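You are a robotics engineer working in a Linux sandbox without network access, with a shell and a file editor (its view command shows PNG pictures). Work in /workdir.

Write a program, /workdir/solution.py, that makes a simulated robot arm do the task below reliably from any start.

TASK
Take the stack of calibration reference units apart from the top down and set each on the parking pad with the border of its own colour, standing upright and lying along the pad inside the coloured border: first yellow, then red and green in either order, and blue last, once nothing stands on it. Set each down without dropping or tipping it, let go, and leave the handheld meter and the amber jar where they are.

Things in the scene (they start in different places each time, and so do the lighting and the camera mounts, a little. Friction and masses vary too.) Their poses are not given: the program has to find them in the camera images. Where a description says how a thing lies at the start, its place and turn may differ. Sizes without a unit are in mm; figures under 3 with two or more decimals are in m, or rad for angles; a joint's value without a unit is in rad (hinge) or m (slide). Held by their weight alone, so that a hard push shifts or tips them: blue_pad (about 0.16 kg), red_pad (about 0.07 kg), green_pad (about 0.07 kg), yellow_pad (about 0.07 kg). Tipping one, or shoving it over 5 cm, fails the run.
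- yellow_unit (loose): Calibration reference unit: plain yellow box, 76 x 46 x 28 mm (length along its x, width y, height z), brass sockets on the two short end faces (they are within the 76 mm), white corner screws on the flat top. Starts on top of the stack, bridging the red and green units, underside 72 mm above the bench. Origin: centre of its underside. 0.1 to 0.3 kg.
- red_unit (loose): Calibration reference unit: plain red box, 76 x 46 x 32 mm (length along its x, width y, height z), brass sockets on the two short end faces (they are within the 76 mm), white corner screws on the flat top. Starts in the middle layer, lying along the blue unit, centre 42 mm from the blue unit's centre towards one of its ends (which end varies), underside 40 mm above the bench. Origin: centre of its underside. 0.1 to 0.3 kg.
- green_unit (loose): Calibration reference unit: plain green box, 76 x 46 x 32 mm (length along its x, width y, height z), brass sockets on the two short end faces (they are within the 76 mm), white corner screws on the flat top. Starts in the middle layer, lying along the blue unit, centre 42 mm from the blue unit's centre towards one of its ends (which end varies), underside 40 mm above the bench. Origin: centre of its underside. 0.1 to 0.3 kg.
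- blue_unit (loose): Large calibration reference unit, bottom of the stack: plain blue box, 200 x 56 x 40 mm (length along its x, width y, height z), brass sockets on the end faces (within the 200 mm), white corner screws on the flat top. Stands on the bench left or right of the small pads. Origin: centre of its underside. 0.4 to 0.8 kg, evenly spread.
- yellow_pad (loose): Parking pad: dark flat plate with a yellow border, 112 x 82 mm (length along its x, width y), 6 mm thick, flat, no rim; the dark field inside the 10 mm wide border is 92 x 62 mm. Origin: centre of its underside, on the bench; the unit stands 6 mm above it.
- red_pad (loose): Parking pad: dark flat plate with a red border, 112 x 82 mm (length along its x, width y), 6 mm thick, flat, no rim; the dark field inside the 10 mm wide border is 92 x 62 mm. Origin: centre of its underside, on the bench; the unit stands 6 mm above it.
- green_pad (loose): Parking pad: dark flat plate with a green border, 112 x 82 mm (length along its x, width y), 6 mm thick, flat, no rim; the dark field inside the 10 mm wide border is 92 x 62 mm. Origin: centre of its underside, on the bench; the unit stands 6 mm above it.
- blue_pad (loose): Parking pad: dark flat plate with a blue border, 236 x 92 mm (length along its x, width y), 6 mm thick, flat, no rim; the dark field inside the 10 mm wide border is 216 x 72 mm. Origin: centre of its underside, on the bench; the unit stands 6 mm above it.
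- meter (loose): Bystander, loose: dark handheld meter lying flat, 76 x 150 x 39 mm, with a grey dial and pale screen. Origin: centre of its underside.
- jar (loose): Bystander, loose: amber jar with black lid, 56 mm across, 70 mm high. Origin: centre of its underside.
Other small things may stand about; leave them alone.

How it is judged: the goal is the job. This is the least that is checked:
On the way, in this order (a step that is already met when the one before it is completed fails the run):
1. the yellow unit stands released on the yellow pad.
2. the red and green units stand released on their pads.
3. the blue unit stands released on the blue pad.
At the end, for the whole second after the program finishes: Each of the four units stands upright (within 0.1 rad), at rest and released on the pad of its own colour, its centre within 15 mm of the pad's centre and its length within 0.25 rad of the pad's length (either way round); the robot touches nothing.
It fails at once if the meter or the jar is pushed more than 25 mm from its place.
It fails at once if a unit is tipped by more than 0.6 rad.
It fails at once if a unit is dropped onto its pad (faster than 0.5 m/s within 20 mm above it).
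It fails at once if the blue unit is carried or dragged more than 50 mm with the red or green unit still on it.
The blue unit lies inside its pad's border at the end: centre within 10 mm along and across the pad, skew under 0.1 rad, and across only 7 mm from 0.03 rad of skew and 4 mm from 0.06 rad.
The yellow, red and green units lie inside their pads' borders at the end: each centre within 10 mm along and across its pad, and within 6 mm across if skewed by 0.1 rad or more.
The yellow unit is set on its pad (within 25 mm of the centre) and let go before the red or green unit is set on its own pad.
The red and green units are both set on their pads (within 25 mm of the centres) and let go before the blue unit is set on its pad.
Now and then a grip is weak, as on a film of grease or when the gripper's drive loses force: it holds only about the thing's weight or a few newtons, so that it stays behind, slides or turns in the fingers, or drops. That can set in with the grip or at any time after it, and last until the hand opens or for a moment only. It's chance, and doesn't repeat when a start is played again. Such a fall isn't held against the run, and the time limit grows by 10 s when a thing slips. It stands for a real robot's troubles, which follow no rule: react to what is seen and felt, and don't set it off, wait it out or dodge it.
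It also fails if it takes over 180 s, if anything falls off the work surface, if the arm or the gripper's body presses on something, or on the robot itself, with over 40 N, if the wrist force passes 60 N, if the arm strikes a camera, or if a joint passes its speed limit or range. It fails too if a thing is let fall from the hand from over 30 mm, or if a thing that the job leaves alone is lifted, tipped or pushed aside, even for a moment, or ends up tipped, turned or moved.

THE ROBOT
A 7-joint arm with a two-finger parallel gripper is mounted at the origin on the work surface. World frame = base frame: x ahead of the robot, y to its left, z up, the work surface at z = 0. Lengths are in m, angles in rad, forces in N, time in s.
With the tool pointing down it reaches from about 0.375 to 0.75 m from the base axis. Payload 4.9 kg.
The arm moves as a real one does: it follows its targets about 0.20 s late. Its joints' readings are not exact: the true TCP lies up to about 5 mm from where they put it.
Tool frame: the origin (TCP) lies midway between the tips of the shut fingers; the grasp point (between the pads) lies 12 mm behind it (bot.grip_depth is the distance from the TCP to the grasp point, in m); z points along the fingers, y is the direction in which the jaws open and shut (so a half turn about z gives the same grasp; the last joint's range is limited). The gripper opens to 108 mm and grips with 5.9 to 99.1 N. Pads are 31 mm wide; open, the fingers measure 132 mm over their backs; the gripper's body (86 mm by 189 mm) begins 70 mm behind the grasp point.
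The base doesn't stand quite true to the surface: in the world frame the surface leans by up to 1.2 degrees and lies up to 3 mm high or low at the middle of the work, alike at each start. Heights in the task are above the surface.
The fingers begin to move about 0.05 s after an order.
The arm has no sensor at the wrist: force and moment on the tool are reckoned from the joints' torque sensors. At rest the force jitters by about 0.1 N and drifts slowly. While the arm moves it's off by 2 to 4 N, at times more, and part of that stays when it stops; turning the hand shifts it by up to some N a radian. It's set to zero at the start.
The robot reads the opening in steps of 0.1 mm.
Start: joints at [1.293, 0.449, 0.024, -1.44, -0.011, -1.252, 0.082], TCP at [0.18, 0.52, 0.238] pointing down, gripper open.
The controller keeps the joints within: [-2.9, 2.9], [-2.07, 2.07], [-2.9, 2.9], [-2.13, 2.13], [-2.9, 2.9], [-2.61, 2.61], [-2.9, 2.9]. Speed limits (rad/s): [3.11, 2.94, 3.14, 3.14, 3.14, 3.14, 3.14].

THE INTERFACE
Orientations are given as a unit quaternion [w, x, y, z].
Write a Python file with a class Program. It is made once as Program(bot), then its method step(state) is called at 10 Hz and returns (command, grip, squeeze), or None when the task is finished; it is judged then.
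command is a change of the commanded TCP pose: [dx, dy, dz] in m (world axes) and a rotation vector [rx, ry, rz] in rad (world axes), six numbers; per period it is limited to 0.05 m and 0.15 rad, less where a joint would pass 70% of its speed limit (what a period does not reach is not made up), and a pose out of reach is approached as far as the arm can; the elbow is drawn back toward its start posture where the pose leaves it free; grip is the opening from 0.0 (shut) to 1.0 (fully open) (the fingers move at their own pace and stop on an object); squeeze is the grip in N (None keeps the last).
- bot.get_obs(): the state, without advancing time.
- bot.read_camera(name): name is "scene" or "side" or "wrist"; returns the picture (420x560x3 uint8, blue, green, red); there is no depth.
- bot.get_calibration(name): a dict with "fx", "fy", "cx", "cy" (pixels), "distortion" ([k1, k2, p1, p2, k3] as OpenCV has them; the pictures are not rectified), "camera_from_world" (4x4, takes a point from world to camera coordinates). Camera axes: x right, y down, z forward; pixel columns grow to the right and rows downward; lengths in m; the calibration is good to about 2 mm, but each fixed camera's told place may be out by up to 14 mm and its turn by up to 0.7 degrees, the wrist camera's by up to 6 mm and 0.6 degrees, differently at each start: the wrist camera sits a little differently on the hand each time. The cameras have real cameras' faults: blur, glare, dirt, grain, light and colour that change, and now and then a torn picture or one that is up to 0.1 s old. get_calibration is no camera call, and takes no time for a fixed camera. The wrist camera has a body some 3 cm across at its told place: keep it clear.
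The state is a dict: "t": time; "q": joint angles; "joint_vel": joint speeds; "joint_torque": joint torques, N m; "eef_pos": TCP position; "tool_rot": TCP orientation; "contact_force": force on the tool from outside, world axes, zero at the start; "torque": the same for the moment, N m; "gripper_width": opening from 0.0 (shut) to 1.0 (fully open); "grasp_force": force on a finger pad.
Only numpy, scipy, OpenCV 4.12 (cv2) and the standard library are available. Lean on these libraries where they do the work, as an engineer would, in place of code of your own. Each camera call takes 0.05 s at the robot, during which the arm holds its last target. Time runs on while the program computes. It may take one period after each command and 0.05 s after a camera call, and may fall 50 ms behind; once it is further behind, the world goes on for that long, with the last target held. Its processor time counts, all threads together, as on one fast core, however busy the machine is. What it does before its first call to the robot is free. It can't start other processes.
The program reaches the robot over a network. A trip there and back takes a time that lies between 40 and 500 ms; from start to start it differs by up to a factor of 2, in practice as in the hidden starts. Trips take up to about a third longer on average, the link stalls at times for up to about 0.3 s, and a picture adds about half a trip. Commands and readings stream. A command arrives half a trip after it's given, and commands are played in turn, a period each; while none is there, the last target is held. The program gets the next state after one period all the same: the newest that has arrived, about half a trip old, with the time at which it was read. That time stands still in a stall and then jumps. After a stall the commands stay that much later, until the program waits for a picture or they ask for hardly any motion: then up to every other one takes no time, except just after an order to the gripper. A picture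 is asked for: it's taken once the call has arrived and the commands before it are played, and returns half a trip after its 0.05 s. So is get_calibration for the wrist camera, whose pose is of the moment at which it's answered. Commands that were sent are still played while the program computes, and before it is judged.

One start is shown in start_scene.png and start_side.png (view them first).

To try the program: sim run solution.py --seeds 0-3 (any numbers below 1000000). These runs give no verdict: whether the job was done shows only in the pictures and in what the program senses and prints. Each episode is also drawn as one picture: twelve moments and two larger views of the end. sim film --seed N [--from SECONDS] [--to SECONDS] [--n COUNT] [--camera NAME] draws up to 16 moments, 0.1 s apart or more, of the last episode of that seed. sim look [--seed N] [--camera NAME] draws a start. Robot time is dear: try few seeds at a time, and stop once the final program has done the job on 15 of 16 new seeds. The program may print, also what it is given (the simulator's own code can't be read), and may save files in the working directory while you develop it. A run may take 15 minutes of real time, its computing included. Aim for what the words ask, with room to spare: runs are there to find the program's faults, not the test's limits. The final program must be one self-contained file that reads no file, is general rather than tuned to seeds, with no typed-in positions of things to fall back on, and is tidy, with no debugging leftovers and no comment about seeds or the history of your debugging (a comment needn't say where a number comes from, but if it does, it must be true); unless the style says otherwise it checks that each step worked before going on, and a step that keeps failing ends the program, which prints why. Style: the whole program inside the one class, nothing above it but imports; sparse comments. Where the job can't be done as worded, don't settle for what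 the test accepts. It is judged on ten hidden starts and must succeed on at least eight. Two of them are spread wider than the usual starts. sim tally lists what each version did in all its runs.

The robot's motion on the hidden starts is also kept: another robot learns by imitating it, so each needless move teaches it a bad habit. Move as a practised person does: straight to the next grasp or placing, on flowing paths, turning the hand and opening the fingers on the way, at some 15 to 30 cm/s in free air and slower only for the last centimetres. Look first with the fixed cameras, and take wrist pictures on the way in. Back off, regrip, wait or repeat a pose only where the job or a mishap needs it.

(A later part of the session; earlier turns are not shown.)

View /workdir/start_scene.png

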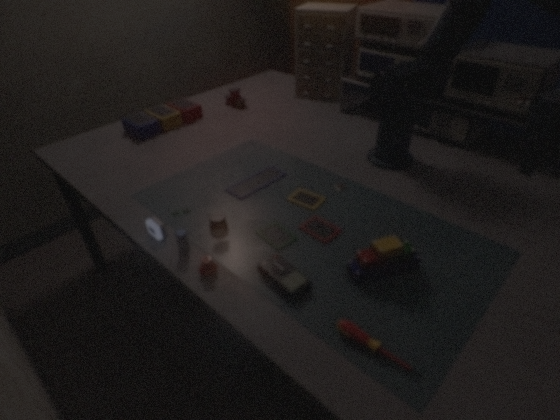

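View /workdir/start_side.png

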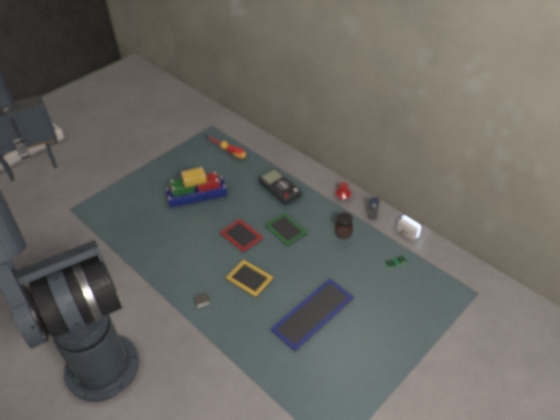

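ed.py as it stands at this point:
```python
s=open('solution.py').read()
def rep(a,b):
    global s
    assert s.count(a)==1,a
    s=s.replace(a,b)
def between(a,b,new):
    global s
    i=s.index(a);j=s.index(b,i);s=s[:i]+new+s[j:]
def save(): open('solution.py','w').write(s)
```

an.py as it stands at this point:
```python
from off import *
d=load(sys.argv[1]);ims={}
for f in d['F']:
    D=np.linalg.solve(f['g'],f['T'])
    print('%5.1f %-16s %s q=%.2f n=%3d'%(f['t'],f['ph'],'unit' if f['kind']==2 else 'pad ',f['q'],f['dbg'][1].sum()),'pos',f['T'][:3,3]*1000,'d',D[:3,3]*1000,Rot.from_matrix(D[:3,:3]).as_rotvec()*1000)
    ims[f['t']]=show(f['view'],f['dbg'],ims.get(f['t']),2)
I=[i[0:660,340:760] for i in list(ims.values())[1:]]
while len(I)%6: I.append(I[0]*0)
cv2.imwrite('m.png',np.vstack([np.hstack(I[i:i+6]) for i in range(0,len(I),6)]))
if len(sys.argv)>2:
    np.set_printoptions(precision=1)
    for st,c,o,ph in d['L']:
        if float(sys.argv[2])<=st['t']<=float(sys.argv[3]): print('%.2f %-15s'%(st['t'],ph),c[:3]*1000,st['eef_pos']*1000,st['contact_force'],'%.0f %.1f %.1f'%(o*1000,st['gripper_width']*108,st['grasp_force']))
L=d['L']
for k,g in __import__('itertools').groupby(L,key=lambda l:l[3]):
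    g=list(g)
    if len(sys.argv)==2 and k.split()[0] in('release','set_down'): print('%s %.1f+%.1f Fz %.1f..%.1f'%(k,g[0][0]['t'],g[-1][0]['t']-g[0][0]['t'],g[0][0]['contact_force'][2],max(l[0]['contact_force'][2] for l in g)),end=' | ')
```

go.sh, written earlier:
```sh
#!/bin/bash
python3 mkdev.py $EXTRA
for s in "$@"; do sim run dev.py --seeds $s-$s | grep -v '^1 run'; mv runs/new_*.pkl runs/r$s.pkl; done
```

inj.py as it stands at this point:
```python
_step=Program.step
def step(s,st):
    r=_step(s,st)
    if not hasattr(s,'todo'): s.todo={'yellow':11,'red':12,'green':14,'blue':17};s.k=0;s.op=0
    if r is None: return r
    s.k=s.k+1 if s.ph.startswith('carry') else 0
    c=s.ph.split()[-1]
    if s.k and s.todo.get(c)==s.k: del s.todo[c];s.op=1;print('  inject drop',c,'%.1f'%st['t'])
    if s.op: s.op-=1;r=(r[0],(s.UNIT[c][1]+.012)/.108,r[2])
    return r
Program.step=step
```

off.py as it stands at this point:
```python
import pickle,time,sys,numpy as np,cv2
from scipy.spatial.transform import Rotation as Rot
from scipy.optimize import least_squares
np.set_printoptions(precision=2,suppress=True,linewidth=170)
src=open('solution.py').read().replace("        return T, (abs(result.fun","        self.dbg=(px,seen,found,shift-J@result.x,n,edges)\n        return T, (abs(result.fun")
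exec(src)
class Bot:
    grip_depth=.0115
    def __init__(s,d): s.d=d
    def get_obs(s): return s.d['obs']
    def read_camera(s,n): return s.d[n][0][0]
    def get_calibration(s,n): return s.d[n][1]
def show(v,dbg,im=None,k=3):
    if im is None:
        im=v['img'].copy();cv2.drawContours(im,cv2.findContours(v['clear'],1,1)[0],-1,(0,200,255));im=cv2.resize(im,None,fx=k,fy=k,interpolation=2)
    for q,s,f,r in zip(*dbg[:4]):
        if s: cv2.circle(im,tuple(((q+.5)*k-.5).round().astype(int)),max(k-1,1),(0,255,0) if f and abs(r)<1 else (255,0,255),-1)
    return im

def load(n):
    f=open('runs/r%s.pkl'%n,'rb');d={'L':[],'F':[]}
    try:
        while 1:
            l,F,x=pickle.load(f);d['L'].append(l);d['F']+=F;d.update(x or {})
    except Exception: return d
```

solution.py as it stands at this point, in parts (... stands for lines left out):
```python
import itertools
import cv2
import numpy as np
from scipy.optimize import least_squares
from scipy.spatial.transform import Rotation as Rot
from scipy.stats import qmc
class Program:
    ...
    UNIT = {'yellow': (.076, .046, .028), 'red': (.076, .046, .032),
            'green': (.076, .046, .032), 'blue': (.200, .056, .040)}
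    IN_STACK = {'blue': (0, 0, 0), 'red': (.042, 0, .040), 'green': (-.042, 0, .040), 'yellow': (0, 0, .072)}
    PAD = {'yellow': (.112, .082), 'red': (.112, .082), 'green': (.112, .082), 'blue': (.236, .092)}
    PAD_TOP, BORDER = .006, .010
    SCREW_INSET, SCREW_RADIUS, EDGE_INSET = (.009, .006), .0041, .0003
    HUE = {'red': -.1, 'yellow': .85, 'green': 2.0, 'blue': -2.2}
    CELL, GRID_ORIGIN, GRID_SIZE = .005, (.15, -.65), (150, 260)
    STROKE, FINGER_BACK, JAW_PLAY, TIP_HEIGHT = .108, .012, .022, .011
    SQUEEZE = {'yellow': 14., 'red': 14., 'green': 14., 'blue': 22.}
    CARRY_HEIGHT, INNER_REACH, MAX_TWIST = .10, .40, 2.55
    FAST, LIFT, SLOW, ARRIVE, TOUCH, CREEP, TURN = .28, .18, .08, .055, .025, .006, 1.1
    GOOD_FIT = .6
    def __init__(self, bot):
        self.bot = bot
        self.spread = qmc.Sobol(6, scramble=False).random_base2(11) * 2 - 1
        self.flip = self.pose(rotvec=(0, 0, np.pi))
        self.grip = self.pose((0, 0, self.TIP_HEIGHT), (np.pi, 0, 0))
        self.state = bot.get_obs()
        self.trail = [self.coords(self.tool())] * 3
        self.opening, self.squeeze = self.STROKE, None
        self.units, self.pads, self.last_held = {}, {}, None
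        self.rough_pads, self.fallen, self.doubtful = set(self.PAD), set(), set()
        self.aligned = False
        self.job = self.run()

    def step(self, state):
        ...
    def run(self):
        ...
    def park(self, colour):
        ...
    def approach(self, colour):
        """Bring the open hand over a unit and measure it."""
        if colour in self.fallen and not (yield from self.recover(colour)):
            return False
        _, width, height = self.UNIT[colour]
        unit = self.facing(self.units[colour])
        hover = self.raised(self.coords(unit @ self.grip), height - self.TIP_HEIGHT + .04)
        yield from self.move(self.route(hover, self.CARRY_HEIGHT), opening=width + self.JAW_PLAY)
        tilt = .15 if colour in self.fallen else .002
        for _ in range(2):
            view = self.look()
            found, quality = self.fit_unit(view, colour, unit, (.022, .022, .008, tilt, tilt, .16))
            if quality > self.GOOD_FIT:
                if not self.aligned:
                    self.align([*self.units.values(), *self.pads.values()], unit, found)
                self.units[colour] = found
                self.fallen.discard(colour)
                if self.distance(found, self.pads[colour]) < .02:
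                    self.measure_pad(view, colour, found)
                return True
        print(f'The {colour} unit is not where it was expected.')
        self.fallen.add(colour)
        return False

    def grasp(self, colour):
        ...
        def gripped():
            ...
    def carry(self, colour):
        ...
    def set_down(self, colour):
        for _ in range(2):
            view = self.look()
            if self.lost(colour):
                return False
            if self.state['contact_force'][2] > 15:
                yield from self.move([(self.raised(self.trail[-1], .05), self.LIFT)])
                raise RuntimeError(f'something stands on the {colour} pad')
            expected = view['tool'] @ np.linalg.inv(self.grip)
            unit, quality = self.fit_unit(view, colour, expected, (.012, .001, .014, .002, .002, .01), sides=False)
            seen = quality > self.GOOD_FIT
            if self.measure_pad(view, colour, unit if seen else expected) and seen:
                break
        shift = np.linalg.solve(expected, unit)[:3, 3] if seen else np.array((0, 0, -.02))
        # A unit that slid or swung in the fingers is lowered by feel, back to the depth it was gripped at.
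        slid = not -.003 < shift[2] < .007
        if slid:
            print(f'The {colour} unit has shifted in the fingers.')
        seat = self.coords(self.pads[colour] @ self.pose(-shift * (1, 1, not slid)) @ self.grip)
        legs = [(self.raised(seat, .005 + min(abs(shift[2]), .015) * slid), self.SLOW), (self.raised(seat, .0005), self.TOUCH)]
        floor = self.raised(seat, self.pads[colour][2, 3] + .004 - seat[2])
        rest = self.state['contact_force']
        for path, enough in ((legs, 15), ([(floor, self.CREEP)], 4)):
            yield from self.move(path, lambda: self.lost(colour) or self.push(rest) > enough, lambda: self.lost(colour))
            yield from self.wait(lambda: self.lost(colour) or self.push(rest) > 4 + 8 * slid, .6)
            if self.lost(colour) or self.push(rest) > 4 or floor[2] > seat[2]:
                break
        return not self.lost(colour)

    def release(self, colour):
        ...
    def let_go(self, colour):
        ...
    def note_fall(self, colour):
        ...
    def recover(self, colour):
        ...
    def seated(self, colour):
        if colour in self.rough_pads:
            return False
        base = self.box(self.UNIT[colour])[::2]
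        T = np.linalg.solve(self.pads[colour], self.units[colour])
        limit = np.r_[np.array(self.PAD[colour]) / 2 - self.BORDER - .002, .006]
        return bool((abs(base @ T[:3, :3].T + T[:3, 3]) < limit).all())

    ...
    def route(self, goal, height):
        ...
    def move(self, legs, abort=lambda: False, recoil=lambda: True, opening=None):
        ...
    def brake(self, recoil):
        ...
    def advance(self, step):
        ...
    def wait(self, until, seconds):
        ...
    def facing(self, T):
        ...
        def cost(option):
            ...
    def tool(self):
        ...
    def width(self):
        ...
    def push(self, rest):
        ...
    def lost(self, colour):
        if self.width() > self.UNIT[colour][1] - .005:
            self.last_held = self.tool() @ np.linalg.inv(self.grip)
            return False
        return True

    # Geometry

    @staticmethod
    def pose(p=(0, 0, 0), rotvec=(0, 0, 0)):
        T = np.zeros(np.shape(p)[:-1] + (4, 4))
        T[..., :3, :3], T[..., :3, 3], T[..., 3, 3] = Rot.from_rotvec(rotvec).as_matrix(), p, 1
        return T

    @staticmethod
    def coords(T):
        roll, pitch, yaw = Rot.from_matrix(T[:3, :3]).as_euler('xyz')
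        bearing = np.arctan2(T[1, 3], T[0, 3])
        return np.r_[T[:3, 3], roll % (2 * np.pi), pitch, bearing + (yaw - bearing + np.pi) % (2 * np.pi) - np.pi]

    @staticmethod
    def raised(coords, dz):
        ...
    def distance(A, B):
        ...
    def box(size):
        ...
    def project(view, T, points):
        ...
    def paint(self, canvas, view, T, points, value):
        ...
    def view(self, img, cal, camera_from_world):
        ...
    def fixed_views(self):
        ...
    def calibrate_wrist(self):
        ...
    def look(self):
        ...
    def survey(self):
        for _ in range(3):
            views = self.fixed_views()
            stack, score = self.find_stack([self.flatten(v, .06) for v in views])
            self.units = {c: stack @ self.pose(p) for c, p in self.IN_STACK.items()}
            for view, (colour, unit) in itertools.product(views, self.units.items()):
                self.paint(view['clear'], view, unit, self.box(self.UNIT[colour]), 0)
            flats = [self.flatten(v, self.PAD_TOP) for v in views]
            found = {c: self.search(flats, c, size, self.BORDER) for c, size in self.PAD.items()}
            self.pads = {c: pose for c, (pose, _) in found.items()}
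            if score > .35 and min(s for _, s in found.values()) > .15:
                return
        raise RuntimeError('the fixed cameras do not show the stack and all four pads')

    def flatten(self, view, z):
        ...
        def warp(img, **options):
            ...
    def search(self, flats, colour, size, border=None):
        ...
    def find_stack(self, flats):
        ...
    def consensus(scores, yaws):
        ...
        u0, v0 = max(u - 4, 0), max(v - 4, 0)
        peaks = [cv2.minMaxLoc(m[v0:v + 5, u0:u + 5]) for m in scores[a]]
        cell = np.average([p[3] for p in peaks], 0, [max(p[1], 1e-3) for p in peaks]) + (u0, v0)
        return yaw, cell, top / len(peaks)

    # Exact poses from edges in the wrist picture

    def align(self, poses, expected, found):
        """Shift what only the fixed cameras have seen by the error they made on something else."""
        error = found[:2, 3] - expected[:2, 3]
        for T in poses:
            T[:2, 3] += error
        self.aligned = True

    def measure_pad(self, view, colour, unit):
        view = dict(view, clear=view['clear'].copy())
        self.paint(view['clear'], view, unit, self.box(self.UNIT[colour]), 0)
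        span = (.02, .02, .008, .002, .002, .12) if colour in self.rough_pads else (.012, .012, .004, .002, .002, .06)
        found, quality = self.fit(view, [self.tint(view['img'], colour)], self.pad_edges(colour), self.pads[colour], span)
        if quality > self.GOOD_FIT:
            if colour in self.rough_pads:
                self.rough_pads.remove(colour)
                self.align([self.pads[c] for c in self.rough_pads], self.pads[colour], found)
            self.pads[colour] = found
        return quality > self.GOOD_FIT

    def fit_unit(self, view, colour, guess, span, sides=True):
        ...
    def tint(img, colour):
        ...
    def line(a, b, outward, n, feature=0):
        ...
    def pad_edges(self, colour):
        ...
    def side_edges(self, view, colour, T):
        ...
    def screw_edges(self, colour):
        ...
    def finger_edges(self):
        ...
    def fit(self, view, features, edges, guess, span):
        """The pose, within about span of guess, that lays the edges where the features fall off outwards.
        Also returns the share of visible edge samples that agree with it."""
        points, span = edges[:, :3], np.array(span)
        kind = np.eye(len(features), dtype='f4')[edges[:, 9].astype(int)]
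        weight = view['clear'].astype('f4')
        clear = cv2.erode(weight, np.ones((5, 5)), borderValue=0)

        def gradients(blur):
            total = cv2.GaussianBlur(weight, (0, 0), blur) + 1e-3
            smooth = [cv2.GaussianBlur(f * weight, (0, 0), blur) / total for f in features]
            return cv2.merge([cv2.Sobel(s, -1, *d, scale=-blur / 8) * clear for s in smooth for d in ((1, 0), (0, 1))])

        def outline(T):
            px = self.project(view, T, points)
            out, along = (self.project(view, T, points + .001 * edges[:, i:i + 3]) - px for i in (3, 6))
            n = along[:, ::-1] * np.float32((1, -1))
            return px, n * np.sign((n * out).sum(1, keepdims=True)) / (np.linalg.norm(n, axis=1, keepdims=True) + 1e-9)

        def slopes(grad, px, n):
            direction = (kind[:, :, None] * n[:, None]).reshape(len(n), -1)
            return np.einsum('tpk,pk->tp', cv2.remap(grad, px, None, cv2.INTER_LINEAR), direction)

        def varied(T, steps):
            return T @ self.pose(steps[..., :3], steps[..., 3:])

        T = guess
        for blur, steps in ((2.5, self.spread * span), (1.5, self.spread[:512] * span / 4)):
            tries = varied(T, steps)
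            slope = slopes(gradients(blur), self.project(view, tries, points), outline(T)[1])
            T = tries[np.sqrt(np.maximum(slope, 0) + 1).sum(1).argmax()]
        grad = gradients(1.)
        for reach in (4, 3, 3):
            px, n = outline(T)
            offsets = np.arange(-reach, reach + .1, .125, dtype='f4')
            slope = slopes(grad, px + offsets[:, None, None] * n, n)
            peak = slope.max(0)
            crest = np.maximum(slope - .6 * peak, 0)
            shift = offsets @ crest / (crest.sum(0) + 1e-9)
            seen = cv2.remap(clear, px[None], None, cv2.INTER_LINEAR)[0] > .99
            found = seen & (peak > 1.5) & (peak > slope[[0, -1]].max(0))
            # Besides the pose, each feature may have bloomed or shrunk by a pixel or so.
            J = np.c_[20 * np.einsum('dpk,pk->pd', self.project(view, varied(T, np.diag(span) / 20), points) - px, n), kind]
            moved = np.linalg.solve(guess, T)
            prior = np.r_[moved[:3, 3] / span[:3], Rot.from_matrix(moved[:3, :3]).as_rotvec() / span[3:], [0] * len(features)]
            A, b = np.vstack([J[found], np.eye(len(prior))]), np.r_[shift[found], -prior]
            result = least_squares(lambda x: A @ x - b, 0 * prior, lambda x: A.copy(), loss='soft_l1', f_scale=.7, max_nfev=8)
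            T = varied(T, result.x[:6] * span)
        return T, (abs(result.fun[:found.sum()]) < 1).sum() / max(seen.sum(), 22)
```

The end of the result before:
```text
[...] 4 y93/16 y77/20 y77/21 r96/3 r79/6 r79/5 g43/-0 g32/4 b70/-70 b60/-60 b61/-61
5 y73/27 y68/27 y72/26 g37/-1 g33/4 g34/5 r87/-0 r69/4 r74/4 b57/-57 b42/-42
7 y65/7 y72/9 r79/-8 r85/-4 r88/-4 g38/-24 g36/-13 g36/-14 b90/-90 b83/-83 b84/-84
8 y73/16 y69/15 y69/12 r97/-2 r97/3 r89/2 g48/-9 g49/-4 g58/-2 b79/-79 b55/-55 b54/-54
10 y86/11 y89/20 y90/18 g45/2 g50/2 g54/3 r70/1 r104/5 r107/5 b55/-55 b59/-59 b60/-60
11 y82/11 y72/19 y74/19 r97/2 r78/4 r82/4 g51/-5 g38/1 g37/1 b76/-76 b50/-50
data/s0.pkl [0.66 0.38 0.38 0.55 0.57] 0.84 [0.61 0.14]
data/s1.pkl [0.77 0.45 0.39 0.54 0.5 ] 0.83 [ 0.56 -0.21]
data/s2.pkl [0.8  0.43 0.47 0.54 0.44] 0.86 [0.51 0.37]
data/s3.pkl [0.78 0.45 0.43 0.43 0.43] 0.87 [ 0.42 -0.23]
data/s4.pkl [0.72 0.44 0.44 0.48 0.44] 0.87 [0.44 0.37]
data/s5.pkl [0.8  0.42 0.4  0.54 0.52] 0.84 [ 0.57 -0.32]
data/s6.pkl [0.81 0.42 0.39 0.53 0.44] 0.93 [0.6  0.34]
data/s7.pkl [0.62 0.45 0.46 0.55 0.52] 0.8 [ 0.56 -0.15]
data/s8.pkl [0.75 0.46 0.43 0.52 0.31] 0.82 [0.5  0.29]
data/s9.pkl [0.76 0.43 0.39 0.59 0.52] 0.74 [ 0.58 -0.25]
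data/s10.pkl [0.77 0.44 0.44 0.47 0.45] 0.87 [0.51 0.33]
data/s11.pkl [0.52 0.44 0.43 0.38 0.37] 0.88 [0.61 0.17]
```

```bash
cd /workdir; python3 - <<'E'
from ed import *
rep("        tilt = .15 if colour in self.fallen else .002\n","        depth, tilt = (.016, .15) if colour in self.fallen else (.008, .002)\n")
rep("(.022, .022, .008, tilt","(.022, .022, depth, tilt")
save()
E
cat > inj2.py <<'E'
_g=Program.grasp
def grasp(s,c):
    if not hasattr(s,'todo'): s.todo={'red':.014,'blue':.016}
    s.SQUEEZE=dict(Core.SQUEEZE)
    if c in s.todo:
        s.units[c]=s.units[c]@s.pose((s.todo.pop(c),0,0));s.SQUEEZE[c]=5.9;print('  inject off-centre',c)
    return (yield from _g(s,c))
Program.grasp=grasp
E
sed -i "s/'yellow':11,'red':12,'green':14,'blue':17/'yellow':11,'red':7,'green':17,'blue':12/" inj.py
EXTRA=inj.py ./go.sh 0; EXTRA=inj2.py ./go.sh 9; python3 an.py 9
```

View /workdir/m.png

```text
seed 0: ran (73.42 s, 1.91 s of it while the program computed)
  peaks (forces smoothed over 0.04 s; joint_speed as a share of its limit): {'wrist_N': 12.71, 'joint_speed': 0.28}
  printed:
      inject drop yellow 7.5
    The yellow unit slipped out of the fingers.
      17.0 yellow rel mm [-0.6 -0.1 -0.8] skew -0.006 True
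      inject drop red 21.1
    The red unit slipped out of the fingers.
      31.8 red rel mm [-0.3  0.3  0.2] skew -0.011 True
      inject drop green 37.1
    The green unit slipped out of the fingers.
      47.2 green rel mm [-0.7 -0.2  0.8] skew -0.007 True
      inject drop blue 52.4
    The blue unit slipped out of the fingers.
      63.6 blue rel mm [-1.5 -0.3  6.1] skew -0.005 False
    The blue unit is not seen inside its border.
    All four units are parked.
seed 0 drawn, picture: /workdir/pics/film_28_0.png
seed 9: ran (50.79 s, 0.63 s of it while the program computed)
  peaks (forces smoothed over 0.04 s; joint_speed as a share of its limit): {'wrist_N': 16.26, 'joint_speed': 0.36}
  printed:
      12.3 yellow rel mm [ 0.3 -0.3  0.1] skew -0.008 True
      21.2 green rel mm [ 0.8 -0.9  0.4] skew -0.007 True
      inject off-centre red
      30.3 red rel mm [ 0.3 -0.9  0.5] skew -0.008 True
      inject off-centre blue
    The blue unit has shifted in the fingers.
      40.9 blue rel mm [-16.1   0.2   0.5] skew -0.005 False
    The blue unit is not seen inside its border.
      48.4 blue rel mm [ 1.6 -0.1 -0.6] skew -0.002 True
    All four units are parked.
seed 9 drawn, picture: /workdir/pics/film_29_9.png
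  0.0                  pad  q=0.94 n= 82 pos [-0.84  2.76 -3.22] d [-0.84  2.76 -3.22] [ 0.23  0.1  -4.05]
  6.1 approach yellow  unit q=1.00 n= 60 pos [ 587.44 -273.58   72.81] d [-21.71  -0.73   0.81] [ -0.02  -0.02 -39.21]
 10.5 set_down yellow  unit q=1.00 n= 24 pos [427.5   20.33  31.15] d [0.67 0.   0.31] [-0.06  0.   -3.63]
 10.5 set_down yellow  pad  q=1.00 n= 69 pos [434.77  28.63   5.36] d [ 8.27 -7.02 -0.64] [  0.04   0.09 -11.87]
 12.3 release yellow   unit q=1.00 n= 24 pos [434.58  28.57   6.28] d [-0.06  0.18  0.92] [-0.02 -0.01 -8.7 ]
 12.3 release yellow   pad  q=1.00 n= 58 pos [434.27  28.23   6.18] d [-0.4   0.49  0.82] [ 0.02  0.02 -1.12]
 15.0 approach green   unit q=1.00 n= 88 pos [ 581.8  -231.18   40.04] d [ 0.75 -1.55  0.04] [ -0.12   0.   -21.65]
 19.3 set_down green   unit q=1.00 n= 24 pos [628.26  94.72  35.56] d [1.21 0.12 0.32] [-0.09  0.01 -7.95]
 19.3 set_down green   pad  q=1.00 n= 54 pos [628.67  93.05   7.37] d [-1.59 -0.02  1.37] [ -0.03  -0.02 -18.42]
 21.2 release green    unit q=1.00 n= 24 pos [628.73  93.27   8.3 ] d [ 0.21 -0.09  0.93] [ -0.02  -0.01 -10.04]
 21.2 release green    pad  q=1.00 n= 59 pos [627.9   92.41   7.89] d [-0.55  0.83  0.51] [-0.06 -0.02 -3.37]
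 24.2 approach red     unit q=0.99 n= 88 pos [ 596.42 -314.7    38.98] d [-0.04 -1.97 -1.02] [ -0.14  -0.06 -39.74]
 28.4 set_down red     unit q=0.73 n= 16 pos [590.43 -68.05  37.38] d [-12.11   0.19   2.07] [-0.07 -0.01 -3.1 ]
 28.4 set_down red     pad  q=1.00 n= 64 pos [591.29 -55.72   6.34] d [-1.3  -1.52  0.34] [ -0.05  -0.02 -15.74]
 30.3 release red      unit q=1.00 n= 24 pos [591.21 -55.8    7.11] d [-0.07  0.09  0.78] [-0.01  0.   -8.87]
 30.3 release red      pad  q=1.00 n= 45 pos [590.37 -56.18   6.61] d [-0.36  0.97  0.27] [-0.03 -0.01 -1.2 ]
 32.8 approach blue    unit q=1.00 n= 54 pos [ 588.31 -272.75   -0.55] d [ 0.67 -1.   -0.55] [-0.01  0.03 -9.05]
 38.5 set_down blue    unit q=0.33 n= 24 pos [612.98 296.03  23.86] d [  5.91   0.46 -19.5 ] [  0.01   0.02 -27.27]
 38.5 set_down blue    pad  q=1.00 n= 31 pos [608.35 295.9    9.16] d [0.8  1.02 3.16] [ -0.01  -0.2  -44.14]
 38.9 set_down blue    unit q=0.25 n= 24 pos [606.73 293.3   57.71] d [-0.69 -0.33 17.31] [ 0.04 -0.02 -3.17]
 38.9 set_down blue    pad  q=1.00 n= 32 pos [608.06 295.55   9.81] d [-0.37 -0.26  0.66] [-0.01 -0.23  1.16]
 40.9 release blue     unit q=1.00 n= 24 pos [591.72 290.59   9.92] d [-17.08  -0.19   0.12] [-0.01 -0.01 -2.4 ]
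 40.9 release blue     pad  q=0.88 n= 60 pos [607.21 294.94   9.43] d [-0.99 -0.35 -0.38] [ 0.17 -0.34  2.85]
 42.2 approach blue    unit q=0.98 n= 52 pos [591.56 290.21  11.32] d [-0.25 -0.32  1.4 ] [ 0.   -0.21  3.6 ]
 42.2 approach blue    pad  q=1.00 n=103 pos [606.77 295.08  11.47] d [-0.38  0.26  2.04] [-0.08 -0.68 -1.44]
 45.2 set_down blue    unit q=1.00 n= 24 pos [606.41 294.23  43.15] d [ 0.43 -0.16 -1.73] [ 0.    0.   -2.76]
 45.2 set_down blue    pad  q=1.00 n= 38 pos [608.33 295.47  11.39] d [ 1.61 -0.06 -0.08] [ 0.01 -0.31 -0.47]
 48.4 release blue     unit q=1.00 n= 24 pos [608.85 295.55  10.34] d [ 0.52 -0.07 -1.05] [-0.03  0.04 -3.16]
 48.4 release blue     pad  q=0.98 n= 45 pos [607.28 295.18  10.91] d [-1.09  0.02 -0.48] [-0.03 -0.31 -1.05]
set_down yellow 10.0+1.5 Fz -4.5..-0.8 | release yellow 11.7+0.1 Fz 4.1..4.1 | set_down green 18.9+1.5 Fz -3.4..-1.6 | release green 20.5+0.1 Fz 6.9..6.9 | set_down red 28.0+1.6 Fz -3.9..-2.7 | release red 29.7+0.1 Fz 9.5..9.5 | set_down blue 38.0+2.1 Fz -6.1..-5.4 | release blue 40.2+0.1 Fz 9.6..10.5 | set_down blue 44.8+2.9 Fz -8.1..-6.7 | release blue 47.8+1.5 Fz 1.6..10.0 |
```

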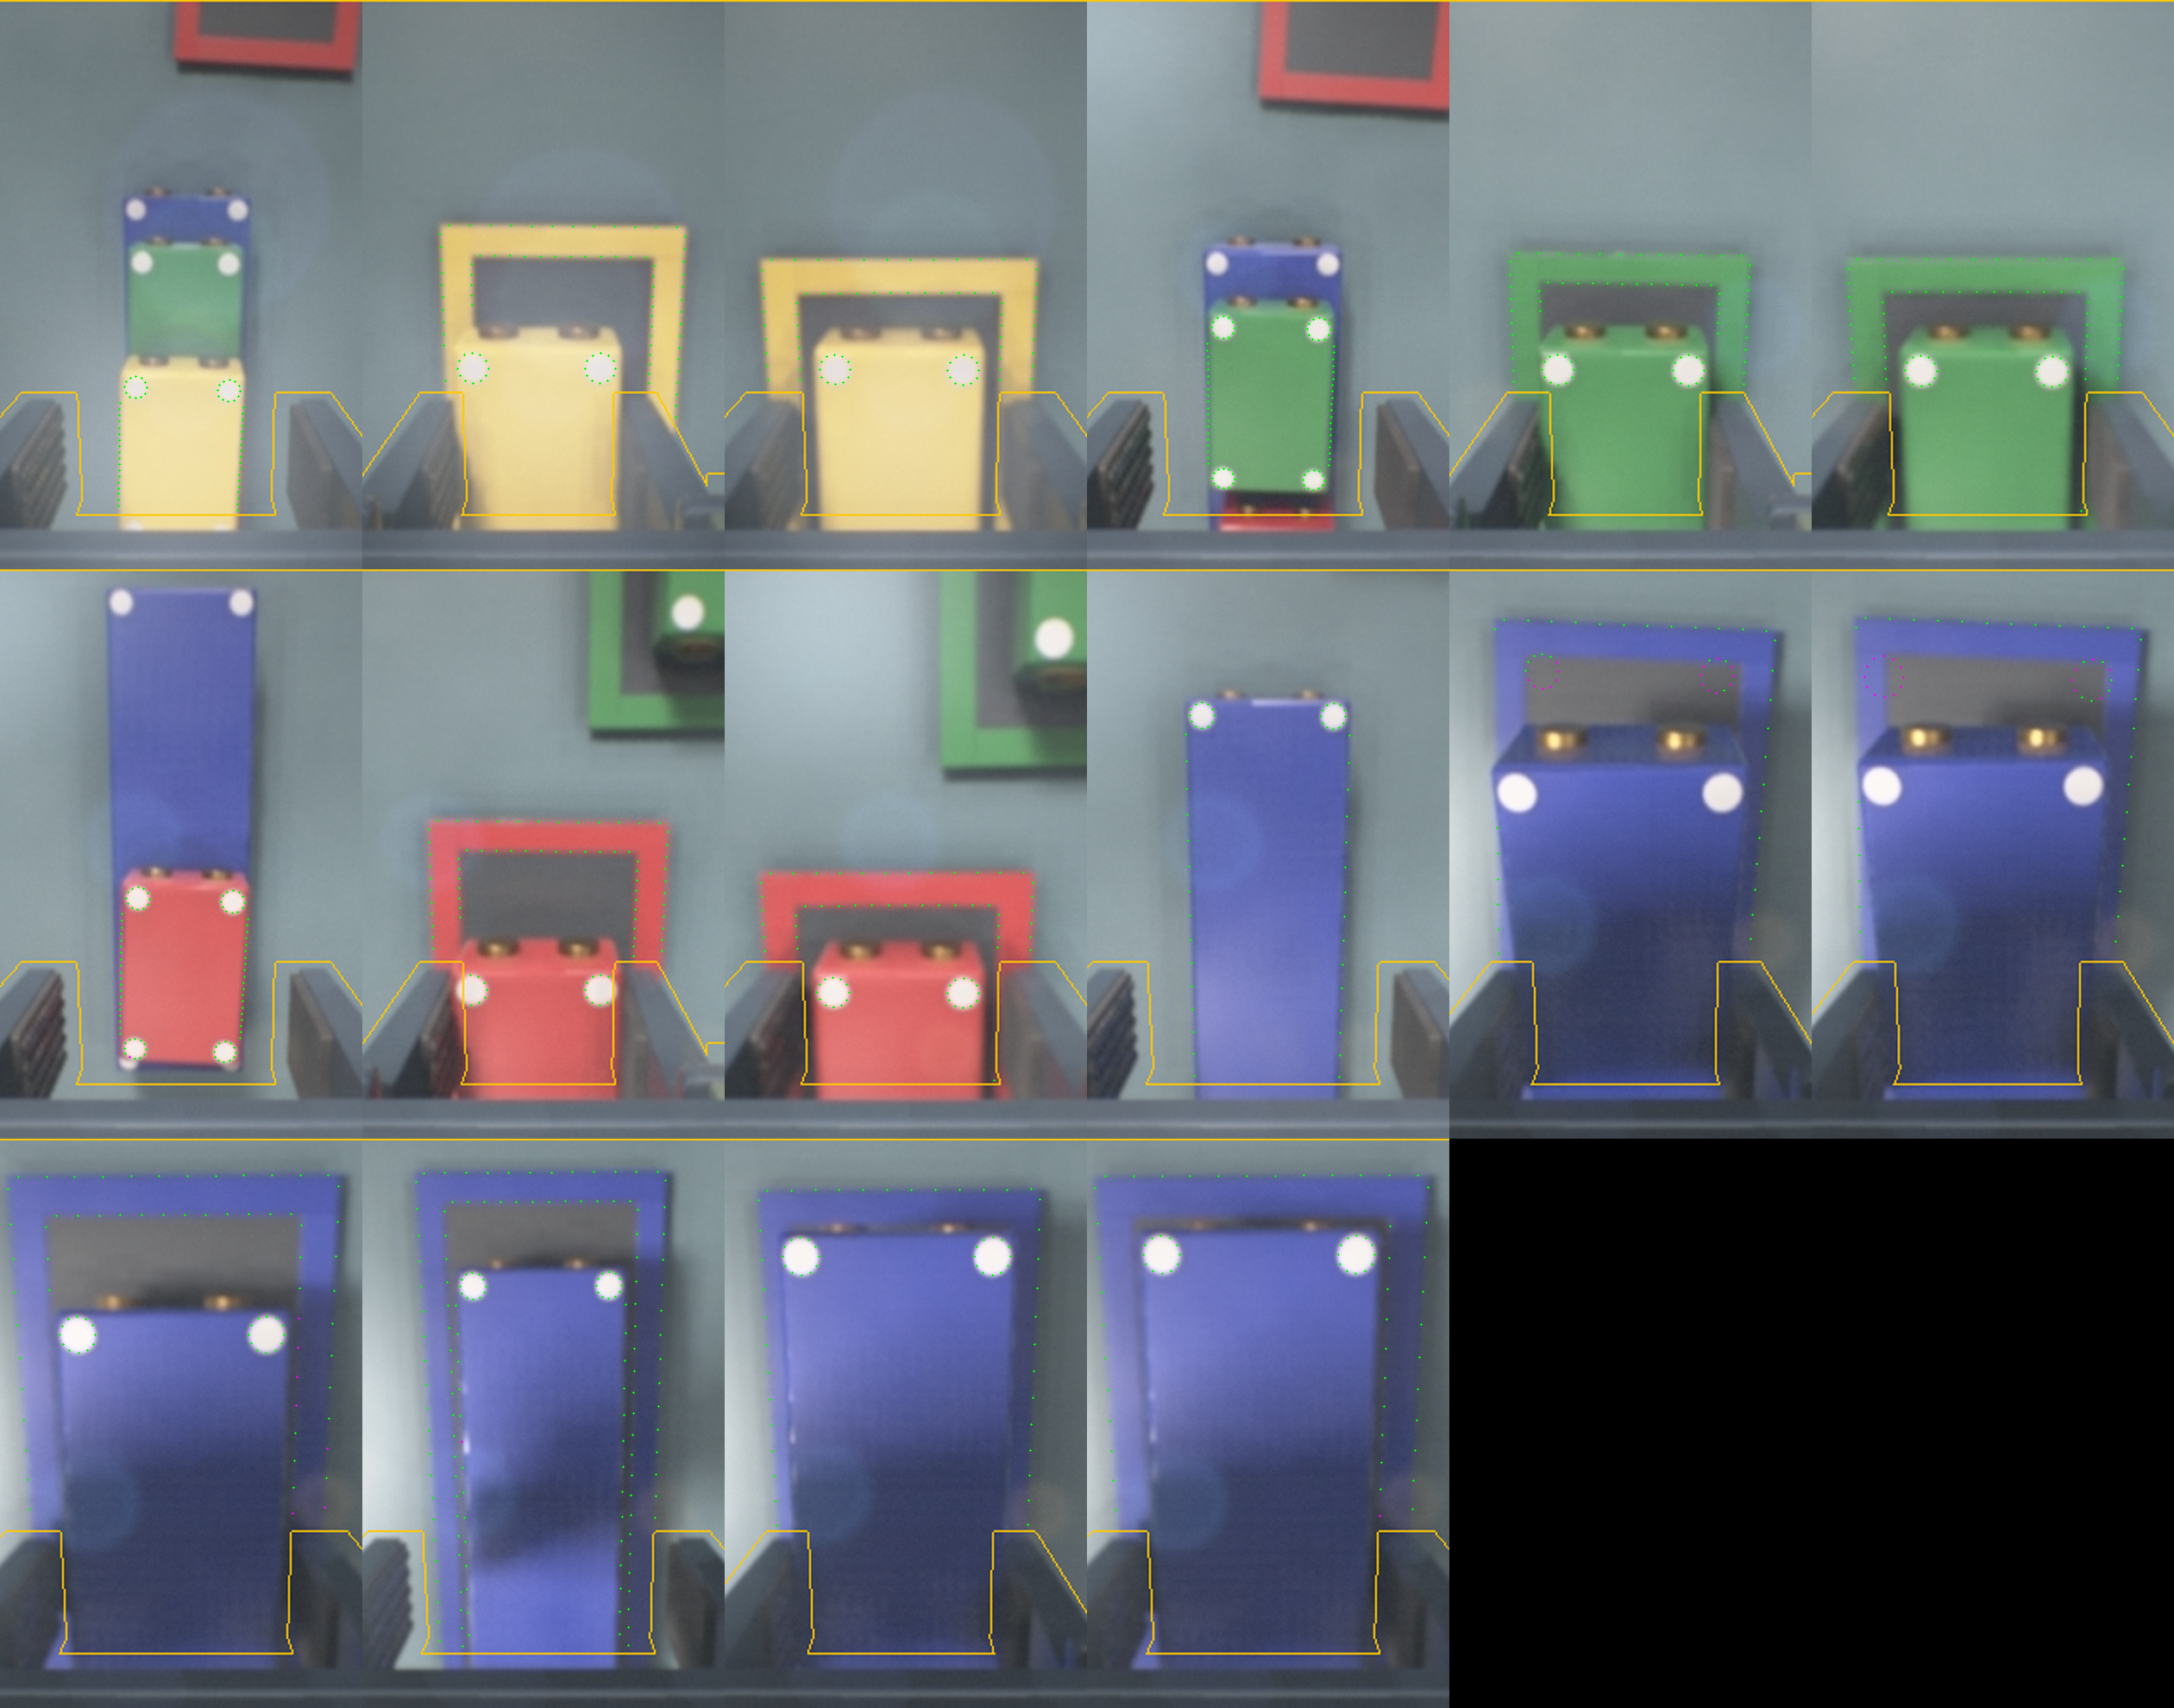

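```bash
cd /workdir; python3 an.py 0 | grep blue | cut -c1-150; python3 - <<'E'
from ed import *
rep("random_base2(11)","random_base2(12)")
rep("((2.5, self.spread * span), (1.5, self.spread[:512] * span / 4))","((2.5, self.spread[:4096 if span[1] > .02 else 1024] * span), (1.5, self.spread[:512] * span / 4))")
rep("        return T, (abs(result.fun[:found.sum()]) < 1).sum() / max(seen.sum(), 22)",
"""        found[found] = abs(result.fun[:found.sum()]) < 1
        return T, min(found[part].sum() / max(seen[part].sum(), 20) for part in (seen, kind[:, 0] > 0))""")
rep("        self.aligned = False\n","")
rep("self.units, self.pads, self.last_held = {}, {}, None","self.units, self.pads, self.surveyed, self.last_held = {}, {}, None, None")
rep("""                if not self.aligned:
                    self.align([*self.units.values(), *self.pads.values()], unit, found)
""","""                if self.surveyed is not None:
                    self.align([*self.units.values(), *self.pads.values()], self.surveyed, found)
                    self.surveyed = None
""")
rep("    def align(self, poses","    @staticmethod\n    def align(poses")
rep("        self.aligned = True\n","")
rep("for _, s in found.values()) > .15:\n","for _, s in found.values()) > .15:\n                self.surveyed = self.units['yellow'].copy()\n")
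rep("""        for _ in range(2):
            view = self.look()
            found, quality = self.fit_unit(view, colour, unit, (.022, .022, depth""","""        for doubt in (.015 if self.surveyed is None else .03, .035):
            view = self.look()
            found, quality = self.fit_unit(view, colour, unit, (doubt, doubt, depth""")
rep("(.02, .02, .008, .002, .002, .12)","(.024, .024, .008, .002, .002, .12)")
rep("- .002, .006]","- .002, .01]")
save()
for f in('mkdev.py','off.py'):
    s=open(f).read().replace('"        return T, (abs(result.fun"','"        return T, min(found"').replace('\\n        return T, (abs(result.fun"','\\n        return T, min(found"');open(f,'w').write(s)
E
cat > tc.py <<'E'
from off import *
rng=np.random.default_rng(0);R={}
for sd in sys.argv[1:]:
  d=load(sd);p=Program(Bot(d));u=None
  for f in d['F'][1:]:
    ph,c=f['ph'].split();v=f['view']
    if f['q']<.8 or ph=='recover' or (ph,f['kind'])==('approach',1): continue
    for k in range(6):
        t=time.process_time()
        if ph=='approach':
            e=.03 if c=='yellow' else .015;key=ph+c[0];g=f['T']@p.pose(rng.uniform(-1,1,3)*[e*.9,e*.9,.005],[0,0,rng.uniform(-.12,.12)]);T,q=p.fit_unit(v,c,g,(e,e,.008,.002,.002,.16))
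        elif f['kind']==1:
            e=.024 if ph=='set_down' else .012;key=ph+'pad'+'sb'[c=='blue'];g=f['T']@p.pose(rng.uniform(-1,1,3)*[e*.8,e*.8,.003],[0,0,rng.uniform(-1,1)*e*4]);T,q=p.fit(v,[p.tint(v['img'],c)],p.pad_edges(c),g,(e,e,e/3,.002,.002,e*5))
        else:
            key=ph+'unit';g=f['T']@p.pose(rng.uniform(-.7,.7,3)*f['span'][:3],[0,0,rng.uniform(-.5,.5)*f['span'][5]]);T,q=p.fit_unit(v,c,g,f['span'],sides=False)
        err=np.linalg.norm((T-f['T'])[:3,3]);R.setdefault(key,[]).append((q>.6 and err<.004,q<=.6,q>.6 and err>=.004,time.process_time()-t))
        if q>.6 and err>=.004: print(sd,key,round(q,2),np.linalg.solve(f['T'],T)[:3,3]*1000)
for k,r in R.items(): print(k,'ok/rejected/wrong',np.sum(r,0)[:3],'ms',np.mean(r,0)[3]*1000)
E
OMP_NUM_THREADS=1 python3 tc.py 0 3 4 5 6 7 8 9 10 11
```

```text
 49.6 approach blue    unit q=1.00 n= 55 pos [636.28 145.28   0.77] d [ 1.13 -1.55  0.77] [-0.   -0.05 23.43]
 55.4 recover blue     unit q=0.93 n= 88 pos [625.34  42.93   4.24] d [3.9  8.33 4.24] [61.2  40.27 90.64]
 55.4 recover blue     unit q=0.92 n= 88 pos [625.33  42.93   4.23] d [-0.    0.01 -0.01] [0.44 0.28 0.05]
 55.4 recover blue     unit q=0.93 n= 88 pos [625.34  42.97   4.21] d [ -5.65  13.85 -30.79] [61.98 38.33 76.66]
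 55.4 recover blue     unit q=0.92 n= 88 pos [625.33  42.93   4.23] d [-0.04 -0.    0.02] [-0.01  1.77  0.25]
 55.4 recover blue     unit q=0.57 n= 88 pos [629.14  45.9   14.7 ] d [-10.78  17.89 -55.3 ] [67.17  8.24 68.99]
 55.4 recover blue     unit q=0.93 n= 88 pos [625.38  42.97   4.32] d [ -4.34   1.11 -10.51] [-4.58 29.33  4.65]
 57.5 recover blue     unit q=0.96 n= 55 pos [630.91  38.63   3.2 ] d [-1.05 -7.   -0.71] [-130.64  -23.57    5.43]
 61.7 set_down blue    unit q=1.00 n= 24 pos [ 619.85 -215.36   45.  ] d [ 0.38 -0.76  1.2 ] [ 0.05 -0.01 -8.61]
 61.7 set_down blue    pad  q=0.96 n= 24 pos [ 617.95 -216.89    5.98] d [-1.51 -0.84 -0.02] [  0.05   0.05 -28.57]
 63.6 release blue     unit q=1.00 n= 24 pos [ 617.19 -217.34    7.73] d [-0.81 -0.34  1.75] [-0.01 -0.06 -4.61]
 63.6 release blue     pad  q=0.89 n= 46 pos [ 618.6  -216.84    1.61] d [ 0.65 -0.04 -4.37] [ 0.02 -0.1   0.6 ]
 65.0 approach blue    unit q=0.74 n= 54 pos [ 616.7  -216.78    8.73] d [-0.41  0.62  1.01] [ 0.01 -0.37 -0.61]
 65.0 approach blue    pad  q=0.93 n= 84 pos [ 617.04 -216.74    5.86] d [-1.53  0.32  4.25] [ 0.01 -0.8   8.48]
set_down yellow 14.9+1.3 Fz -2.6..-0.9 | release yellow 16.4+0.1 Fz 3.6..7.9 | set_down red 29.3+1.7 Fz -3.6..-1.2 | release red 31.1+0.1 Fz 5.6..7.7 
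6 set_downpadb 1.0 [-0.94  0.91  4.65]
approachy ok/rejected/wrong [77.  1.  0.] ms 57.346512064102164
set_downunit ok/rejected/wrong [240.   0.   0.] ms 21.311314491666625
set_downpads ok/rejected/wrong [186.   0.   0.] ms 55.898407430107405
releaseunit ok/rejected/wrong [252.   0.   0.] ms 21.766197928571486
releasepads ok/rejected/wrong [180.   0.   0.] ms 29.867984344444526
approachr ok/rejected/wrong [66.  0.  0.] ms 34.33503253030325
approachg ok/rejected/wrong [72.  0.  0.] ms 34.9238115277779
approachb ok/rejected/wrong [72.  0.  0.] ms 35.98693263888908
set_downpadb ok/rejected/wrong [71.  0.  1.] ms 57.8749122638883
releasepadb ok/rejected/wrong [65.  1.  0.] ms 29.871147560606246
```

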